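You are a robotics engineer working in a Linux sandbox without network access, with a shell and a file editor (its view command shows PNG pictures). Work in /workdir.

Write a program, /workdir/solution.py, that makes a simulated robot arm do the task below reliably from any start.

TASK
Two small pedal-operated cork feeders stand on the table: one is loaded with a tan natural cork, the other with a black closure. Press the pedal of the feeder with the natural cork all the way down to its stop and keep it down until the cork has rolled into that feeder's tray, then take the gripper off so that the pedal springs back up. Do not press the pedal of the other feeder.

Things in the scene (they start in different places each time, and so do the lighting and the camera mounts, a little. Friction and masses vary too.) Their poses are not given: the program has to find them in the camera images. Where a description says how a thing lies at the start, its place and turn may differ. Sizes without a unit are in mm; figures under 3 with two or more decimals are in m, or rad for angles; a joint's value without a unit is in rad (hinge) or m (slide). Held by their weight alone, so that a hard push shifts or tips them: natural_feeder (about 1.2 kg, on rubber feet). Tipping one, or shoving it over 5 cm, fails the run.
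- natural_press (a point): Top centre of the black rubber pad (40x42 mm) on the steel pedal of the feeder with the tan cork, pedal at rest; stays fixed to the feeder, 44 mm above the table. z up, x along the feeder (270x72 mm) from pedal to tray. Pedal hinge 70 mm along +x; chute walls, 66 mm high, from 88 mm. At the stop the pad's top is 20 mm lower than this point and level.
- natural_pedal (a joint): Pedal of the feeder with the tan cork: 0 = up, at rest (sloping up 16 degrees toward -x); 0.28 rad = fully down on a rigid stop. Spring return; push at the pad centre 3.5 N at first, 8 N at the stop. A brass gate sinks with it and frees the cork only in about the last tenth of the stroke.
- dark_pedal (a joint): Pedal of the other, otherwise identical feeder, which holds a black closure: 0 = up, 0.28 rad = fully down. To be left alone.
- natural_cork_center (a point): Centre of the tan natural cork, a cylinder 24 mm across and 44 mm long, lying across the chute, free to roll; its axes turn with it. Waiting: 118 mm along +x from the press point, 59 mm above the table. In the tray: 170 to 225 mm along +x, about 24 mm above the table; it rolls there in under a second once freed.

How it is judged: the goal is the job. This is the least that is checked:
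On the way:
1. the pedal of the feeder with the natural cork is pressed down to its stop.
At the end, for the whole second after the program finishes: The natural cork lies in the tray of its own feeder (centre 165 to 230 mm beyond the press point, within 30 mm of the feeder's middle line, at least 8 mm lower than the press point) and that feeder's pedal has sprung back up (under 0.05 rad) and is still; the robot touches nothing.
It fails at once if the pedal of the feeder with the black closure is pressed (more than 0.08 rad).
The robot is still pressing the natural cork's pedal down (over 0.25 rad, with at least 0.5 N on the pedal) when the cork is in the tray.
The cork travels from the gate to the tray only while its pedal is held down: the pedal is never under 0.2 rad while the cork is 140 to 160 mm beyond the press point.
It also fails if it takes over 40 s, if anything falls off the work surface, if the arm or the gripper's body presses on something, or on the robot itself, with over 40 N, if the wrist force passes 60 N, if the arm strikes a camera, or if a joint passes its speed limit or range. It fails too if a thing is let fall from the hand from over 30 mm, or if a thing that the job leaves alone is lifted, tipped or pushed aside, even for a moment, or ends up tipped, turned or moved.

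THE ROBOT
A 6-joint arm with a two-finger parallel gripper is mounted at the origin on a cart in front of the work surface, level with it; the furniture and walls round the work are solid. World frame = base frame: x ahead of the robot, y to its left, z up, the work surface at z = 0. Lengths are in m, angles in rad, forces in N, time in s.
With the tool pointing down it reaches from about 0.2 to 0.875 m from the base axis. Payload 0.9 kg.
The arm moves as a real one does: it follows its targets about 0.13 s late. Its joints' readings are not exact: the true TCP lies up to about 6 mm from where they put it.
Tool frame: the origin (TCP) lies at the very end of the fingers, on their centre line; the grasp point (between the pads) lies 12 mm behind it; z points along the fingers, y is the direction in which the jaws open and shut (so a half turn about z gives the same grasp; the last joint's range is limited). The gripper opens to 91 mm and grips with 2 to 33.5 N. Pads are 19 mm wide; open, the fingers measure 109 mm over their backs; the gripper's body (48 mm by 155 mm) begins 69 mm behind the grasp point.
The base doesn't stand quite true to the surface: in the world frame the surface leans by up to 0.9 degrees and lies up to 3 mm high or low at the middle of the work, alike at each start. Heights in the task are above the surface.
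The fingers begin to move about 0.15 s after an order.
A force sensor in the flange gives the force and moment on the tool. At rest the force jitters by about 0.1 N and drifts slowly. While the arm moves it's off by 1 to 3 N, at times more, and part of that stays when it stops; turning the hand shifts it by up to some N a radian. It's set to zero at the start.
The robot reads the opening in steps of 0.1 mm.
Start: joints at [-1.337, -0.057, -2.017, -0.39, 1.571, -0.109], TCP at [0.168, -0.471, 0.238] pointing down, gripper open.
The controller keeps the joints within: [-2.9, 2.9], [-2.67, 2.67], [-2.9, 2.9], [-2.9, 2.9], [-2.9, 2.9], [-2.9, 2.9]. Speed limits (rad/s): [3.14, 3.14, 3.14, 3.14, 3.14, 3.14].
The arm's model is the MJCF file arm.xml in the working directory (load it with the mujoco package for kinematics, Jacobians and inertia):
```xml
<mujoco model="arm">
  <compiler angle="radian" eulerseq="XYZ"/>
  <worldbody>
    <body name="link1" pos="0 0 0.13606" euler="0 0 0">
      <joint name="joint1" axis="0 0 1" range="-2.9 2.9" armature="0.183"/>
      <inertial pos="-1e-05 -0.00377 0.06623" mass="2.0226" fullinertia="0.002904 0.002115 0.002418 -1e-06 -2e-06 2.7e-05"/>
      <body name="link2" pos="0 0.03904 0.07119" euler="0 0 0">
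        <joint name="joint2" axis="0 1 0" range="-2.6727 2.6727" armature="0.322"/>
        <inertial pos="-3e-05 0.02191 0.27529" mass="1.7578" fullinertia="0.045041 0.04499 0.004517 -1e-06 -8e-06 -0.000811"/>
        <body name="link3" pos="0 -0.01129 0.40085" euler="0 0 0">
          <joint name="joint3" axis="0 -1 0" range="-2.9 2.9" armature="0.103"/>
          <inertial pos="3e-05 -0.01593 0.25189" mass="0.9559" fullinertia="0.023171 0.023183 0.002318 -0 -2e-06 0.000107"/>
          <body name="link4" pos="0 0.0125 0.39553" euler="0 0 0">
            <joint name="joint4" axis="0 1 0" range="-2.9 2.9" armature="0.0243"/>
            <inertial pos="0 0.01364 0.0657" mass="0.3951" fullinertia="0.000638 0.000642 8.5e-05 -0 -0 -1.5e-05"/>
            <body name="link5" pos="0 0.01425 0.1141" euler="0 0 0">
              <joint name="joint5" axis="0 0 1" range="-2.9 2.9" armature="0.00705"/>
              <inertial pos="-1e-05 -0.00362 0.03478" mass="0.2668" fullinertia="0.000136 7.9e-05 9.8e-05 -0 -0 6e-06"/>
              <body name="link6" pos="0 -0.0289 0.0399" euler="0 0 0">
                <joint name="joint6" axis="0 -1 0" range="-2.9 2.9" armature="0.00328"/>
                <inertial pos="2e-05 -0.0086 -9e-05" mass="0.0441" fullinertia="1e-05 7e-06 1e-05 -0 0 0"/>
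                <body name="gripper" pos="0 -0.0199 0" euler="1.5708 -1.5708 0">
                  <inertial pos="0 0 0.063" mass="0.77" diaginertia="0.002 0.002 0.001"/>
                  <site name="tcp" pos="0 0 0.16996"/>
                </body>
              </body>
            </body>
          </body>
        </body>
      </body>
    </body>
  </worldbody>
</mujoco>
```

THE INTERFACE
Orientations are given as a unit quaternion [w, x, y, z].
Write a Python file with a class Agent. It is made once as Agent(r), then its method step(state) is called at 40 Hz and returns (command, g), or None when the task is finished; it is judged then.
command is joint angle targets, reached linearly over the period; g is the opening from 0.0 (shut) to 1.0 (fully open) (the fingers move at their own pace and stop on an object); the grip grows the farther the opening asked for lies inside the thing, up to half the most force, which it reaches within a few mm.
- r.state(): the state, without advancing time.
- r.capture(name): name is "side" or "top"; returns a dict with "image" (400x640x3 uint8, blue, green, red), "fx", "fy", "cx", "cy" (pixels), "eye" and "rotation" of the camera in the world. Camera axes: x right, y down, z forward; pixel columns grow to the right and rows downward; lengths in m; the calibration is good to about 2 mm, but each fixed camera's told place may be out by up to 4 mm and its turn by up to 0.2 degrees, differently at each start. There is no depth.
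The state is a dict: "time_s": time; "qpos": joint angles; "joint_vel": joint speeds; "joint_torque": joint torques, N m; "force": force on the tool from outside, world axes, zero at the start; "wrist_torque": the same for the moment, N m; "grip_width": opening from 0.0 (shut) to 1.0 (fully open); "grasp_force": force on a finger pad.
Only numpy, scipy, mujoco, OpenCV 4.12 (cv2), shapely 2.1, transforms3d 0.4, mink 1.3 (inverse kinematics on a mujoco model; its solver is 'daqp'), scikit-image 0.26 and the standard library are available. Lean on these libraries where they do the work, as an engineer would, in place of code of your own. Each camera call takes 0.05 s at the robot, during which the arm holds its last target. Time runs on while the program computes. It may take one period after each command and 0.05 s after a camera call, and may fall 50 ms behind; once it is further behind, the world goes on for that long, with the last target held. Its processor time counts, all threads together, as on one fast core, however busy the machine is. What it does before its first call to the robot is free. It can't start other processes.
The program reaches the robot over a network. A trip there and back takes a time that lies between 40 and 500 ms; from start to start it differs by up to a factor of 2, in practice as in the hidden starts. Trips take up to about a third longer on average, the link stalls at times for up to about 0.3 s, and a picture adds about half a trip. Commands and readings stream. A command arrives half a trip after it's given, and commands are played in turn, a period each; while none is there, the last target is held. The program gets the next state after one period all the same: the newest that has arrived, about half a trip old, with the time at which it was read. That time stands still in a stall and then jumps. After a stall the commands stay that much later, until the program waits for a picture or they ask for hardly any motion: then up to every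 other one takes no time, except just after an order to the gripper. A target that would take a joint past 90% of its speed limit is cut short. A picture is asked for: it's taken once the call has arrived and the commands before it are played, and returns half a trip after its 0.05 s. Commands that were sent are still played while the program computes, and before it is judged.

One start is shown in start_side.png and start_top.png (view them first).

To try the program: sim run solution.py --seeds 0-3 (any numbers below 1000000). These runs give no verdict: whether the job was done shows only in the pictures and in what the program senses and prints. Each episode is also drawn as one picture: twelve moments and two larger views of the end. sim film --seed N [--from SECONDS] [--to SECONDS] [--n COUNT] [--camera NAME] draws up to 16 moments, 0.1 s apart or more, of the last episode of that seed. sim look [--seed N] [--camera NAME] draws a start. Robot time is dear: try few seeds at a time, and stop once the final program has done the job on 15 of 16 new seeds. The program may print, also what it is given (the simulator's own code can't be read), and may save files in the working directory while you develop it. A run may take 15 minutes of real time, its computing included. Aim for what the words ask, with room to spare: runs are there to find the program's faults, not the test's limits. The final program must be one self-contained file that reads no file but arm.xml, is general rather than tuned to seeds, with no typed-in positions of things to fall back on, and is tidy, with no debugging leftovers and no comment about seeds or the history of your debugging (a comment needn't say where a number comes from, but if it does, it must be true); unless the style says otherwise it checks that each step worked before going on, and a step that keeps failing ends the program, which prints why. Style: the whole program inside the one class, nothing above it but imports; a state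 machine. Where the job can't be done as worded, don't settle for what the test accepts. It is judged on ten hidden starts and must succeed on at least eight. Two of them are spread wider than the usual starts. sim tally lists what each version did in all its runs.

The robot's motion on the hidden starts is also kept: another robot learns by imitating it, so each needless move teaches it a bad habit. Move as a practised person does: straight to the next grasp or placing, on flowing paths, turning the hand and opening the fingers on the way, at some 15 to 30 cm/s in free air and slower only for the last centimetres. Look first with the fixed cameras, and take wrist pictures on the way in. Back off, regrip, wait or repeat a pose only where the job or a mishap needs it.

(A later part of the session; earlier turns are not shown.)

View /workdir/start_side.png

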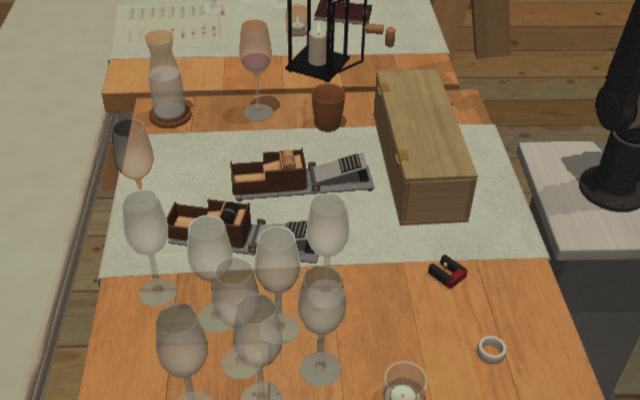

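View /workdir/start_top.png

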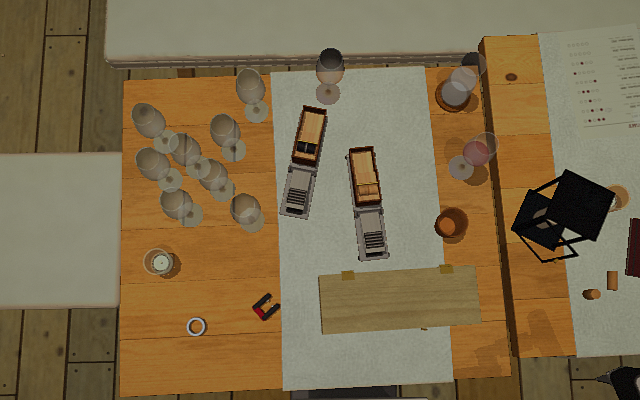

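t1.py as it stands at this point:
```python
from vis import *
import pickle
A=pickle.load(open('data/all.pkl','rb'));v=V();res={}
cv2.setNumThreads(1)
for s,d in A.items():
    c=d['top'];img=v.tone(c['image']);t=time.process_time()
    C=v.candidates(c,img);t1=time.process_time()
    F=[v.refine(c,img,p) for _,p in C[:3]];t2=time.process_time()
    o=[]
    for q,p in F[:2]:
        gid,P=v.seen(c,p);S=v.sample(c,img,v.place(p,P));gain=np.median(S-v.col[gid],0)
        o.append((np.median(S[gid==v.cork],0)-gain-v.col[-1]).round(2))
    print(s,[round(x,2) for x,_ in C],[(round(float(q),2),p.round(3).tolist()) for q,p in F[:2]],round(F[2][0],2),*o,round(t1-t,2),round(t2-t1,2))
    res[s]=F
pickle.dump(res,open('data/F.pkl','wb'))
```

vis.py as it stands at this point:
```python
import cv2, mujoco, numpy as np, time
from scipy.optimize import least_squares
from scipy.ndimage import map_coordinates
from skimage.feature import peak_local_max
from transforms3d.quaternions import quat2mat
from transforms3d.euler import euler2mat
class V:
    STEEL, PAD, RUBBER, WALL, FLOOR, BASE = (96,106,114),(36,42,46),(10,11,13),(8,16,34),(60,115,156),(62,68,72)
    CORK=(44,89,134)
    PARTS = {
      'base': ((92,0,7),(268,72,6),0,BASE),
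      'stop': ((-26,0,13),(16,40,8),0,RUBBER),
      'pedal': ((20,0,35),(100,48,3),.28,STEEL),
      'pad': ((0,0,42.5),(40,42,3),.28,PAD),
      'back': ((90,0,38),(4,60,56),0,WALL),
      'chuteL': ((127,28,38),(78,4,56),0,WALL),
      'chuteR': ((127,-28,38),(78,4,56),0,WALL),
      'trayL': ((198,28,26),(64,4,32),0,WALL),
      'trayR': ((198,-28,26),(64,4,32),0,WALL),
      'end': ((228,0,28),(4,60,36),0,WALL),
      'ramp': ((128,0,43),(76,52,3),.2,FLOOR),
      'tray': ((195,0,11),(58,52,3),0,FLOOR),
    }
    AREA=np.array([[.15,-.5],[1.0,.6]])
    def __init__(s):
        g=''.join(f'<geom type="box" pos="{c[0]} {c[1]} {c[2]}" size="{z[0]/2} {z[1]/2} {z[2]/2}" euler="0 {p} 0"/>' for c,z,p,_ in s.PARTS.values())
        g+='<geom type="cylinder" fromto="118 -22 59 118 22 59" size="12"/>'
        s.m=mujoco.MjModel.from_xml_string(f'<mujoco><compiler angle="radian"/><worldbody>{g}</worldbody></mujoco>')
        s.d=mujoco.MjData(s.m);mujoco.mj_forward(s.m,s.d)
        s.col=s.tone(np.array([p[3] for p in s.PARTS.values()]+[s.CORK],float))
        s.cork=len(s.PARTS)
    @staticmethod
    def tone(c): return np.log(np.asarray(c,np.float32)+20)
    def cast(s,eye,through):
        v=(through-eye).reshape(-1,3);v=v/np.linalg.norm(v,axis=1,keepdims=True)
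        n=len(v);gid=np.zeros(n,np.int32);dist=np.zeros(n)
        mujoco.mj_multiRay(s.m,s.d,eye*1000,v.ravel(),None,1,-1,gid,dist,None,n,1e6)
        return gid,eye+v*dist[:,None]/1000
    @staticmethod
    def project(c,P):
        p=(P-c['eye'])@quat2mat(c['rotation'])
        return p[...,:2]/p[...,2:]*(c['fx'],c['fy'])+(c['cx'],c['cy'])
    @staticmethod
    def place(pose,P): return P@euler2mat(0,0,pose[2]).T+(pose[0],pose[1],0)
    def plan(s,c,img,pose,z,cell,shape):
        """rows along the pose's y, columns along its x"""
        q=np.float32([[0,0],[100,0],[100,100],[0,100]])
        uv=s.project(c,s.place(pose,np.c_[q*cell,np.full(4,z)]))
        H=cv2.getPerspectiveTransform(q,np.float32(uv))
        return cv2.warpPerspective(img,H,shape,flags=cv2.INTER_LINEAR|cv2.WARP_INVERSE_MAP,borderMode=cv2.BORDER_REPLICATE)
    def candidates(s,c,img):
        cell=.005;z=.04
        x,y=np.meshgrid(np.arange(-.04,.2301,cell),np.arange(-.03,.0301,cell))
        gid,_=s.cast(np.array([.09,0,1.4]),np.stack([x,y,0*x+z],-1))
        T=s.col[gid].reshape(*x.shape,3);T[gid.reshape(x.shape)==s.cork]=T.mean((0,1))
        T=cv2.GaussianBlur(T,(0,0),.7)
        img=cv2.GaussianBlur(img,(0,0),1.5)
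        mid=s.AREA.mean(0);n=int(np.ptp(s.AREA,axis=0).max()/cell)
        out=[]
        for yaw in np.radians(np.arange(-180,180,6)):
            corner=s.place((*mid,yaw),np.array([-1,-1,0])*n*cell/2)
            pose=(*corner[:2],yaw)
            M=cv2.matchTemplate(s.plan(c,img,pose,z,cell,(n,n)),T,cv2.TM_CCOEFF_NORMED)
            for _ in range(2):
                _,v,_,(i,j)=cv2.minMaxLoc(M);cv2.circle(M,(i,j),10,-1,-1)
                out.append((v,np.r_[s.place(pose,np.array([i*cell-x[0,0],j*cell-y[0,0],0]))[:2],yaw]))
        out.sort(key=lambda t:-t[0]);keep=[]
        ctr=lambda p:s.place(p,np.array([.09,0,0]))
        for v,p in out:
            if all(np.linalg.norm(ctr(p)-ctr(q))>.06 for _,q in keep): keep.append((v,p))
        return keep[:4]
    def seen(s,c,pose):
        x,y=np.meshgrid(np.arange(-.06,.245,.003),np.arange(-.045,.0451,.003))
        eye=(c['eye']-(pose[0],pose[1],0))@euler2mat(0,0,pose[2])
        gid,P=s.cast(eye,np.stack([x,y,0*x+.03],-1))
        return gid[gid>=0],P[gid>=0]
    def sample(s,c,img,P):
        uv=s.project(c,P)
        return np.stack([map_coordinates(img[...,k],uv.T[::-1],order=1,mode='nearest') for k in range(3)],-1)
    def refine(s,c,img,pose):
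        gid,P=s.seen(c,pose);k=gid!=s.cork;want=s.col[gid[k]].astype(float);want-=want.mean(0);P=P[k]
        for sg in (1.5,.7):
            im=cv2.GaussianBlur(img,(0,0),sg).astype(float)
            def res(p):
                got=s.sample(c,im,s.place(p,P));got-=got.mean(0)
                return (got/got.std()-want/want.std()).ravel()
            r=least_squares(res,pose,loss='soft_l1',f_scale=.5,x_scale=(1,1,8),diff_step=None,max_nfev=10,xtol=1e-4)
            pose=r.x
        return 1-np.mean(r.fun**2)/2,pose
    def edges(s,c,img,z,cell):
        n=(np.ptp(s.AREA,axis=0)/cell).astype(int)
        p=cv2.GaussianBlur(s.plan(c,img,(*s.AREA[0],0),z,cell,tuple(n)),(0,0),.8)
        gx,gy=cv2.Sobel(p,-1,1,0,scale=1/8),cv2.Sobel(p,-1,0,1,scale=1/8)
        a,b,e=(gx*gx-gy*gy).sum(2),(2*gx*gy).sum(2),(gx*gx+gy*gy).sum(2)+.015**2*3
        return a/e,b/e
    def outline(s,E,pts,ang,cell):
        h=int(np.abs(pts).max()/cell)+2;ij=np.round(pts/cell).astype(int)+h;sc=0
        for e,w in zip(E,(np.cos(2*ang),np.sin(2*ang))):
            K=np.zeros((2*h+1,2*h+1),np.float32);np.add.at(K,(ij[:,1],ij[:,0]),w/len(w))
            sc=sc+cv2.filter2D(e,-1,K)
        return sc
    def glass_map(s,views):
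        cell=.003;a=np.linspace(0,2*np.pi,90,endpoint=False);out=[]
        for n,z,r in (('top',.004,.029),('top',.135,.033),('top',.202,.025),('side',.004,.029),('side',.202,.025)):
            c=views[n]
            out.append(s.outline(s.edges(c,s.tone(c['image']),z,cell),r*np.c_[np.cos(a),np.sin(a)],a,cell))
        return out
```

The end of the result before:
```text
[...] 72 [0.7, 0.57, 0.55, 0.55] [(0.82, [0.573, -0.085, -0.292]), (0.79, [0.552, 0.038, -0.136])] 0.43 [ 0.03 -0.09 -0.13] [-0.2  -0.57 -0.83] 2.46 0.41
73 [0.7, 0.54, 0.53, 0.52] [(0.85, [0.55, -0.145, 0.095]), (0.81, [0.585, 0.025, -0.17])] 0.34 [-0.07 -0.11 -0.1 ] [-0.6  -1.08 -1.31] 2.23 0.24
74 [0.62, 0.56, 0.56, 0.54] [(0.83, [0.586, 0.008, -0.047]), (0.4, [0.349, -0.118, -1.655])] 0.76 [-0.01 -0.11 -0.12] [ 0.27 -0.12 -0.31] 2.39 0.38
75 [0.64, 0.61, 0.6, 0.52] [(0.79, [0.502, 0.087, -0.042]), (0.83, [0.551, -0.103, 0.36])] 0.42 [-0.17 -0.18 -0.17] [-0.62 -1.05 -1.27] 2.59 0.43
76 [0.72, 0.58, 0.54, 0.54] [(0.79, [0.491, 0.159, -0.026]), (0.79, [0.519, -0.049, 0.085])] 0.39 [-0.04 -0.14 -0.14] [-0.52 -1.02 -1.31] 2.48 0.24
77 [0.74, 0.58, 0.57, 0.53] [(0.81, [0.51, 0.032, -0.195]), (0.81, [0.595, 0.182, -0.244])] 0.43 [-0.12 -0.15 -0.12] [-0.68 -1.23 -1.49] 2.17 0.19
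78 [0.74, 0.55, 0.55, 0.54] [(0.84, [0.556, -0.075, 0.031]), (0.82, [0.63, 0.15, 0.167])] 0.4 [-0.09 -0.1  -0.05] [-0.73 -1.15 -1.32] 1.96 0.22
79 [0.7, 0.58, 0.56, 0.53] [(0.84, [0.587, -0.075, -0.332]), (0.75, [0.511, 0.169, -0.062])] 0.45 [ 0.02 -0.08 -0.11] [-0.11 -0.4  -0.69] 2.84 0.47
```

```bash
cd /workdir; python - <<'E'
import re
s=open('vis.py').read()
a=s.index('    def candidates');b=s.index('    def seen')
s=s[:a]+'''    @staticmethod
    def band(p,fine,coarse): return cv2.GaussianBlur(p,(0,0),fine)-cv2.GaussianBlur(p,(0,0),coarse)
    def candidates(s,c,img):
        cell=.005;z=.04
        x,y=np.meshgrid(np.arange(-.05,.2451,cell/2),np.arange(-.045,.0451,cell/2))
        gid,_=s.cast(np.array([-.2,0,1.4]),np.stack([x,y,0*x+z],-1))
        gid=gid.reshape(x.shape);T=s.col[gid][...,2];T[gid==s.cork]=s.col[[2,-1],2].mean();T[gid<0]=s.col[2,2]
        T[gid==s.cork]=s.col[[1,-1],2].mean()
        T=np.ascontiguousarray(s.band(T,1.6,6)[::2,::2])
        img=s.band(np.ascontiguousarray(img[...,2]),1.6,6.5)
        mid=s.AREA.mean(0);n=int(np.ptp(s.AREA,axis=0).max()/cell)
        out=[]
        for yaw in np.radians(np.arange(-180,180,5)):
            corner=s.place((*mid,yaw),np.array([-1,-1,0])*n*cell/2)
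            pose=(*corner[:2],yaw)
            M=cv2.matchTemplate(s.plan(c,img,pose,z,cell,(n,n)),T,cv2.TM_CCOEFF_NORMED)
            for _ in range(2):
                _,v,_,(i,j)=cv2.minMaxLoc(M);cv2.circle(M,(i,j),10,-1,-1)
                out.append((v,np.r_[s.place(pose,np.array([i*cell-x[0,0],j*cell-y[0,0],0]))[:2],yaw]))
        out.sort(key=lambda t:-t[0]);keep=[]
        ctr=lambda p:s.place(p,np.array([.09,0,0]))
        for v,p in out:
            if len(keep)<4 and all(np.linalg.norm(ctr(p)-ctr(q))>.06 for _,q in keep): keep.append((v,p))
        return keep
'''+s[b:]
open('vis.py','w').write(s)
E
OMP_NUM_THREADS=1 OPENBLAS_NUM_THREADS=1 python t1.py
```

```text
0 [0.86, 0.83, 0.61, 0.53] [(0.86, [0.607, -0.084, -0.163]), (0.8, [0.533, 0.146, -0.345])] 0.35 [-0.65 -1.16 -1.41] [-0.11 -0.17 -0.18] 0.29 0.43
1 [0.85, 0.8, 0.63, 0.55] [(0.85, [0.585, 0.184, 0.173]), (0.89, [0.569, -0.03, 0.079])] 0.47 [-0.62 -1.14 -1.44] [-0.03 -0.06 -0.06] 0.28 0.29
2 [0.79, 0.74, 0.57, 0.54] [(0.79, [0.564, 0.008, -0.391]), (0.84, [0.544, 0.214, -0.312])] 0.44 [-0.64 -1.14 -1.41] [-0.04 -0.09 -0.06] 0.27 0.32
3 [0.82, 0.82, 0.57, 0.54] [(0.85, [0.553, -0.151, -0.089]), (0.8, [0.536, 0.136, 0.035])] 0.46 [-0.2  -0.24 -0.25] [-0.56 -0.96 -1.23] 0.27 0.31
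4 [0.79, 0.73, 0.62, 0.57] [(0.82, [0.529, -0.135, 0.043]), (0.82, [0.598, 0.076, -0.317])] 0.4 [-0.61 -1.09 -1.33] [-0.15 -0.16 -0.17] 0.26 0.32
5 [0.83, 0.78, 0.65, 0.49] [(0.82, [0.578, 0.098, -0.307]), (0.85, [0.554, -0.032, -0.215])] 0.46 [-0.63 -1.11 -1.34] [-0.06 -0.04  0.01] 0.2 0.29
6 [0.83, 0.78, 0.57, 0.54] [(0.83, [0.593, -0.08, -0.201]), (0.8, [0.489, 0.186, -0.185])] 0.41 [-0.31 -0.73 -1.01] [-0.11 -0.16 -0.24] 0.23 0.31
7 [0.78, 0.78, 0.65, 0.47] [(0.83, [0.529, 0.043, -0.246]), (0.81, [0.564, 0.228, 0.039])] 0.38 [-0.07 -0.12 -0.11] [-0.56 -1.01 -1.29] 0.19 0.25
8 [0.81, 0.7, 0.5, 0.49] [(0.84, [0.593, -0.012, -0.249]), (0.75, [0.419, 0.257, 0.003])] 0.36 [-0.69 -1.2  -1.39] [-0.12 -0.08 -0.04] 0.22 0.26
9 [0.81, 0.77, 0.6, 0.51] [(0.82, [0.513, 0.147, 0.22]), (0.86, [0.514, -0.139, -0.002])] 0.52 [-0.65 -1.11 -1.32] [-0.06 -0.04 -0.01] 0.22 0.3
10 [0.82, 0.81, 0.63, 0.57] [(0.85, [0.565, 0.036, -0.279]), (0.86, [0.628, -0.149, 0.015])] 0.46 [-0.01 -0.05 -0.11] [-0.58 -1.05 -1.31] 0.25 0.35
11 [0.79, 0.77, 0.53, 0.53] [(0.75, [0.497, 0.036, 0.025]), (0.84, [0.437, 0.241, -0.342])] 0.48 [-0.62 -1.16 -1.44] [-0.05 -0.1  -0.1 ] 0.23 0.28
12 [0.86, 0.82, 0.67, 0.54] [(0.84, [0.631, 0.147, -0.624]), (0.85, [0.583, -0.072, -0.265])] 0.38 [-0.75 -1.19 -1.45] [-0.01 -0.04 -0.01] 0.19 0.21
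13 [0.87, 0.81, 0.61, 0.6] [(0.81, [0.535, 0.165, -0.198]), (0.84, [0.558, -0.025, -0.23])] 0.42 [-0.31 -0.74 -0.96] [-0.03 -0.19 -0.22] 0.23 0.28
14 [0.83, 0.72, 0.57, 0.54] [(0.82, [0.574, 0.125, -0.024]), (0.82, [0.52, -0.095, 0.04])] 0.48 [-0.47 -0.98 -1.3 ] [ 0.02  0.   -0.02] 0.21 0.22
15 [0.83, 0.78, 0.64, 0.54] [(0.84, [0.57, -0.151, 0.038]), (0.84, [0.565, 0.146, -0.328])] 0.42 [-0.32 -0.81 -1.  ] [-0.02 -0.18 -0.17] 0.21 0.2
16 [0.8, 0.78, 0.63, 0.54] [(0.86, [0.552, -0.073, -0.192]), (0.78, [0.471, 0.168, 0.045])] 0.44 [-0.11 -0.12 -0.07] [-0.63 -1.09 -1.34] 0.18 0.26
17 [0.82, 0.81, 0.55, 0.52] [(0.84, [0.559, -0.122, -0.041]), (0.83, [0.597, 0.017, -0.184])] 0.41 [-0.36 -0.73 -0.99] [-0.02 -0.1  -0.15] 0.19 0.26
18 [0.81, 0.78, 0.6, 0.54] [(0.85, [0.587, 0.202, -0.271]), (0.82, [0.527, -0.0, -0.315])] 0.33 [-0.55 -1.05 -1.32] [-0.1  -0.17 -0.17] 0.24 0.43
19 [0.81, 0.8, 0.62, 0.57] [(0.81, [0.438, 0.206, -0.327]), (0.83, [0.53, -0.043, -0.319])] 0.42 [-0.32 -0.72 -0.98] [-0.07 -0.11 -0.13] 0.28 0.32
20 [0.67, 0.65, 0.53, 0.42] [(0.68, [0.521, -0.071, -0.115]), (0.62, [0.427, 0.213, 0.177])] 0.38 [-0.03 -0.13 -0.11] [-0.58 -1.05 -1.33] 0.22 0.2
21 [0.84, 0.74, 0.55, 0.54] [(0.84, [0.582, -0.072, -0.077]), (0.8, [0.509, 0.25, -0.3])] 0.42 [-0.3  -0.71 -0.98] [ 0.   -0.06 -0.11] 0.17 0.22
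22 [0.83, 0.81, 0.62, 0.54] [(0.83, [0.616, 0.194, 0.091]), (0.85, [0.554, -0.012, -0.056])] 0.44 [-0.65 -1.18 -1.34] [-0.25 -0.22 -0.15] 0.17 0.21
23 [0.83, 0.7, 0.53, 0.45] [(0.77, [0.524, -0.098, 0.097]), (0.69, [0.483, 0.263, -0.297])] 0.26 [-0.57 -1.1  -1.4 ] [ 0.02  0.01 -0.03] 0.23 0.43
24 [0.86, 0.76, 0.61, 0.51] [(0.81, [0.615, 0.108, -0.533]), (0.84, [0.555, -0.141, -0.121])] 0.48 [-0.72 -1.21 -1.31] [-0.12 -0.12 -0.04] 0.33 0.44
25 [0.78, 0.73, 0.57, 0.55] [(0.73, [0.534, -0.171, 0.119]), (0.71, [0.517, -0.004, -0.186])] 0.4 [-0.41 -0.76 -1.03] [-0.07 -0.18 -0.22] 0.31 0.41
26 [0.88, 0.84, 0.61, 0.6] [(0.82, [0.524, -0.08, -0.013]), (0.85, [0.56, 0.201, -0.033])] 0.39 [-0.29 -0.69 -0.95] [-0.02 -0.1  -0.13] 0.2 0.23
27 [0.82, 0.81, 0.63, 0.54] [(0.86, [0.549, -0.035, -0.2]), (0.79, [0.524, 0.16, 0.134])] 0.46 [-0.02 -0.05 -0.04] [-0.6  -1.09 -1.36] 0.18 0.19
28 [0.87, 0.77, 0.55, 0.54] [(0.86, [0.605, -0.087, 0.169]), (0.82, [0.517, 0.26, -0.341])] 0.41 [-0.58 -1.02 -1.28] [-0.12 -0.12 -0.1 ] 0.19 0.21
29 [0.81, 0.79, 0.58, 0.54] [(0.85, [0.594, -0.105, -0.023]), (0.85, [0.387, 0.205, -0.229])] 0.49 [-0.64 -1.11 -1.44] [-0.05 -0.11 -0.13] 0.18 0.2
30 [0.75, 0.72, 0.5, 0.46] [(0.77, [0.638, -0.057, -0.624]), (0.69, [0.431, 0.232, -0.067])] 0.17 [-0.57 -1.04 -1.32] [-0.04 -0.13 -0.18] 0.27 0.23
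31 [0.79, 0.78, 0.6, 0.45] [(0.8, [0.594, 0.078, -0.137]), (0.86, [0.549, -0.073, -0.133])] 0.47 [-0.54 -1.06 -1.21] [-0.06 -0.11 -0.02] 0.17 0.22
32 [0.81, 0.77, 0.67, 0.51] [(0.82, [0.585, 0.145, 0.303]), (0.86, [0.554, -0.085, -0.203])] 0.46 [-0.66 -1.19 -1.46] [-0.08 -0.08 -0.03] 0.22 0.26
33 [0.82, 0.78, 0.63, 0.46] [(0.8, [0.595, 0.122, -0.226]), (0.83, [0.536, 0.009, -0.235])] 0.36 [-0.65 -1.13 -1.41] [-0.08 -0.12 -0.14] 0.21 0.18
34 [0.85, 0.71, 0.54, 0.47] [(0.85, [0.569, 0.026, 0.135]), (0.76, [0.485, 0.251, -0.049])] 0.28 [-0.23 -0.6  -0.95] [ 0.02 -0.14 -0.34] 0.19 0.22
35 [0.83, 0.79, 0.57, 0.57] [(0.77, [0.444, 0.175, 0.112]), (0.83, [0.507, -0.042, 0.069])] 0.29 [-0.26 -0.58 -0.81] [ 0.02 -0.1  -0.13] 0.19 0.2
36 [0.88, 0.85, 0.6, 0.59] [(0.82, [0.543, -0.094, 0.077]), (0.83, [0.495, 0.177, -0.171])] 0.41 [-0.34 -0.8  -1.07] [-0.08 -0.16 -0.19] 0.18 0.2
37 [0.79, 0.78, 0.61, 0.52] [(0.85, [0.59, -0.075, -0.034]), (0.79, [0.493, 0.144, -0.588])] 0.49 [-0.13 -0.13 -0.1 ] [-0.68 -1.17 -1.39] 0.18 0.2
38 [0.81, 0.76, 0.58, 0.53] [(0.83, [0.564, -0.132, 0.173]), (0.83, [0.537, 0.215, -0.074])] 0.37 [-0.39 -0.83 -1.08] [-0.09 -0.13 -0.14] 0.27 0.46
39 [0.81, 0.77, 0.63, 0.56] [(0.78, [0.483, 0.185, -0.125]), (0.82, [0.549, 0.013, -0.216])] 0.35 [-0.54 -1.04 -1.28] [-0.08 -0.12 -0.14] 0.31 0.41
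40 [0.82, 0.81, 0.63, 0.54] [(0.85, [0.523, 0.018, -0.33]), (0.85, [0.61, 0.167, -0.457])] 0.39 [-0.08 -0.15 -0.16] [-0.39 -0.74 -1.01] 0.29 0.39
41 [0.88, 0.83, 0.58, 0.58] [(0.83, [0.624, -0.069, -0.07]), (0.81, [0.556, 0.09, 0.022])] 0.41 [-0.29 -0.68 -0.91] [-0.01 -0.13 -0.23] 0.3 0.5
42 [0.81, 0.78, 0.6, 0.52] [(0.79, [0.578, -0.003, -0.065]), (0.83, [0.512, 0.154, -0.04])] 0.4 [-0.22 -0.64 -0.94] [-0.09 -0.19 -0.22] 0.3 0.42
43 [0.82, 0.82, 0.63, 0.56] [(0.86, [0.538, -0.103, -0.282]), (0.83, [0.565, 0.033, 0.038])] 0.43 [-0.54 -1.04 -1.2 ] [-0.09 -0.11 -0.08] 0.33 0.48
44 [0.79, 0.78, 0.56, 0.52] [(0.81, [0.611, -0.124, 0.028]), (0.82, [0.506, -0.002, 0.087])] 0.41 [-0.54 -1.01 -1.28] [-0.07 -0.09 -0.1 ] 0.32 0.35
45 [0.78, 0.75, 0.53, 0.52] [(0.78, [0.617, -0.1, -0.027]), (0.78, [0.553, 0.044, 0.008])] 0.4 [-0.6  -1.14 -1.44] [-0.07 -0.09 -0.1 ] 0.33 0.39
46 [0.84, 0.83, 0.65, 0.55] [(0.84, [0.527, -0.091, -0.327]), (0.85, [0.513, 0.103, -0.063])] 0.39 [-0.62 -1.1  -1.23] [-0.1  -0.08 -0.1 ] 0.34 0.38
47 [0.85, 0.8, 0.62, 0.57] [(0.85, [0.523, -0.046, 0.1]), (0.87, [0.567, 0.195, -0.305])] 0.47 [-0.68 -1.15 -1.37] [-0.05 -0.08 -0.03] 0.31 0.37
48 [0.8, 0.79, 0.58, 0.56] [(0.85, [0.525, -0.179, 0.116]), (0.82, [0.513, 0.028, -0.037])] 0.39 [-0.54 -1.04 -1.29] [-0.11 -0.12 -0.09] 0.34 0.28
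49 [0.83, 0.83, 0.62, 0.53] [(0.85, [0.558, 0.11, -0.067]), (0.85, [0.589, -0.137, 0.018])] 0.48 [-0.05 -0.16 -0.23] [-0.38 -0.79 -1.02] 0.35 0.43
50 [0.83, 0.76, 0.59, 0.54] [(0.8, [0.621, -0.099, -0.158]), (0.79, [0.525, 0.118, 0.078])] 0.34 [-0.69 -1.23 -1.51] [-0.06 -0.1  -0.07] 0.33 0.38
51 [0.82, 0.79, 0.61, 0.47] [(0.88, [0.567, -0.117, -0.254]), (0.82, [0.596, 0.093, -0.119])] 0.47 [-0.01 -0.03 -0.03] [-0.53 -1.01 -1.26] 0.21 0.25
52 [0.82, 0.76, 0.54, 0.53] [(0.76, [0.531, 0.143, 0.104]), (0.79, [0.554, -0.035, -0.352])] 0.36 [-0.6  -1.17 -1.48] [ 0.05 -0.03 -0.07] 0.27 0.3
53 [0.76, 0.72, 0.62, 0.48] [(0.83, [0.504, -0.09, 0.073]), (0.68, [0.391, 0.208, 0.202])] 0.46 [-0.03 -0.    0.01] [-0.63 -1.09 -1.41] 0.35 0.45
54 [0.87, 0.85, 0.62, 0.57] [(0.78, [0.472, 0.196, 0.001]), (0.81, [0.508, 0.035, -0.09])] 0.37 [-0.2  -0.62 -0.84] [ 0.09 -0.07 -0.11] 0.26 0.42
55 [0.86, 0.78, 0.61, 0.57] [(0.82, [0.51, 0.038, 0.029]), (0.87, [0.543, -0.081, -0.248])] 0.45 [-0.59 -1.05 -1.3 ] [-0.02  0.02  0.05] 0.23 0.43
56 [0.84, 0.81, 0.6, 0.53] [(0.85, [0.541, -0.058, -0.047]), (0.82, [0.498, 0.157, -0.02])] 0.3 [-0.51 -0.99 -1.3 ] [-0.1  -0.09 -0.11] 0.27 0.4
57 [0.82, 0.76, 0.58, 0.54] [(0.83, [0.571, -0.105, 0.233]), (0.83, [0.499, 0.234, -0.198])] 0.43 [-0.64 -1.11 -1.41] [-0.05 -0.06 -0.08] 0.26 0.41
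58 [0.84, 0.76, 0.56, 0.54] [(0.78, [0.614, 0.14, -0.058]), (0.81, [0.522, -0.081, -0.254])] 0.35 [-0.27 -0.6  -0.86] [-0.03 -0.16 -0.21] 0.26 0.4
59 [0.82, 0.82, 0.64, 0.5] [(0.79, [0.569, 0.108, -0.03]), (0.83, [0.565, -0.03, -0.18])] 0.45 [-0.55 -1.07 -1.34] [-0.01 -0.06 -0.08] 0.25 0.39
60 [0.81, 0.8, 0.58, 0.54] [(0.77, [0.498, 0.145, 0.303]), (0.8, [0.558, 0.005, 0.092])] 0.18 [-0.31 -0.67 -0.89] [-0.04 -0.17 -0.22] 0.34 0.44
61 [0.83, 0.78, 0.63, 0.51] [(0.83, [0.598, 0.188, -0.21]), (0.86, [0.569, -0.049, -0.032])] 0.47 [-0.62 -1.12 -1.3 ] [-0.15 -0.17 -0.14] 0.26 0.17
62 [0.77, 0.73, 0.59, 0.51] [(0.73, [0.518, 0.222, 0.097]), (0.8, [0.517, 0.02, -0.226])] 0.35 [-0.72 -1.16 -1.45] [-0.06 -0.1  -0.12] 0.18 0.25
63 [0.8, 0.79, 0.6, 0.57] [(0.75, [0.453, 0.221, -0.105]), (0.83, [0.526, -0.037, -0.119])] 0.42 [-0.33 -0.7  -0.93] [-0.05 -0.17 -0.23] 0.16 0.21
64 [0.78, 0.78, 0.66, 0.47] [(0.81, [0.619, 0.164, 0.167]), (0.86, [0.553, -0.155, -0.211])] 0.45 [-0.65 -1.12 -1.38] [-0.17 -0.19 -0.09] 0.17 0.23
65 [0.8, 0.76, 0.59, 0.48] [(0.8, [0.529, 0.036, -0.24]), (0.77, [0.606, 0.214, -0.456])] 0.35 [-0.09 -0.09 -0.11] [-0.63 -1.1  -1.44] 0.17 0.23
66 [0.84, 0.82, 0.6, 0.56] [(0.8, [0.519, 0.15, -0.034]), (0.83, [0.528, -0.085, -0.074])] 0.46 [-0.53 -0.98 -1.2 ] [ 0.03 -0.06 -0.13] 0.19 0.22
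67 [0.79, 0.76, 0.58, 0.55] [(0.87, [0.52, -0.115, -0.221]), (0.81, [0.462, 0.191, -0.411])] 0.42 [-0.12 -0.16 -0.12] [-0.59 -1.11 -1.34] 0.18 0.18
68 [0.75, 0.69, 0.5, 0.5] [(0.73, [0.595, -0.04, -0.038]), (0.78, [0.538, 0.259, -0.07])] 0.27 [-0.33 -0.75 -1.04] [-0.02 -0.19 -0.27] 0.19 0.23
69 [0.82, 0.8, 0.65, 0.59] [(0.82, [0.562, 0.052, -0.014]), (0.84, [0.627, -0.121, 0.05])] 0.44 [-0.01 -0.08 -0.13] [-0.35 -0.74 -1.  ] 0.17 0.21
70 [0.83, 0.82, 0.59, 0.58] [(0.81, [0.518, -0.082, -0.223]), (0.81, [0.581, 0.031, 0.082])] 0.32 [-0.34 -0.69 -0.92] [-0.04 -0.13 -0.14] 0.24 0.22
71 [0.88, 0.78, 0.59, 0.57] [(0.82, [0.517, 0.012, -0.18]), (0.81, [0.501, 0.213, -0.067])] 0.31 [-0.03 -0.4  -0.74] [-0.03 -0.17 -0.29] 0.33 0.34
72 [0.83, 0.74, 0.56, 0.53] [(0.79, [0.552, 0.038, -0.136]), (0.83, [0.573, -0.085, -0.295])] 0.28 [-0.19 -0.57 -0.83] [ 0.03 -0.1  -0.13] 0.32 0.35
73 [0.85, 0.79, 0.6, 0.52] [(0.82, [0.585, 0.025, -0.171]), (0.88, [0.55, -0.145, 0.095])] 0.5 [-0.6  -1.09 -1.3 ] [-0.07 -0.12 -0.11] 0.3 0.42
74 [0.79, 0.77, 0.56, 0.54] [(0.76, [0.507, 0.136, 0.034]), (0.81, [0.586, 0.008, -0.048])] 0.34 [-0.5  -1.06 -1.33] [-0.02 -0.11 -0.11] 0.3 0.39
75 [0.84, 0.75, 0.57, 0.56] [(0.81, [0.551, -0.102, 0.359]), (0.8, [0.502, 0.088, -0.042])] 0.36 [-0.62 -1.04 -1.28] [-0.17 -0.18 -0.17] 0.23 0.39
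76 [0.81, 0.78, 0.6, 0.57] [(0.81, [0.519, -0.049, 0.082]), (0.79, [0.491, 0.159, -0.026])] 0.38 [-0.52 -1.03 -1.32] [-0.04 -0.14 -0.14] 0.3 0.32
77 [0.84, 0.84, 0.59, 0.51] [(0.81, [0.51, 0.032, -0.195]), (0.82, [0.595, 0.182, -0.244])] 0.37 [-0.12 -0.15 -0.12] [-0.69 -1.23 -1.49] 0.3 0.26
78 [0.86, 0.79, 0.63, 0.52] [(0.82, [0.63, 0.151, 0.166]), (0.84, [0.556, -0.075, 0.031])] 0.45 [-0.73 -1.13 -1.31] [-0.09 -0.1  -0.05] 0.23 0.27
79 [0.88, 0.84, 0.6, 0.58] [(0.75, [0.511, 0.17, -0.064]), (0.84, [0.587, -0.075, -0.333])] 0.29 [-0.11 -0.4  -0.71] [ 0.01 -0.09 -0.11] 0.21 0.33
```

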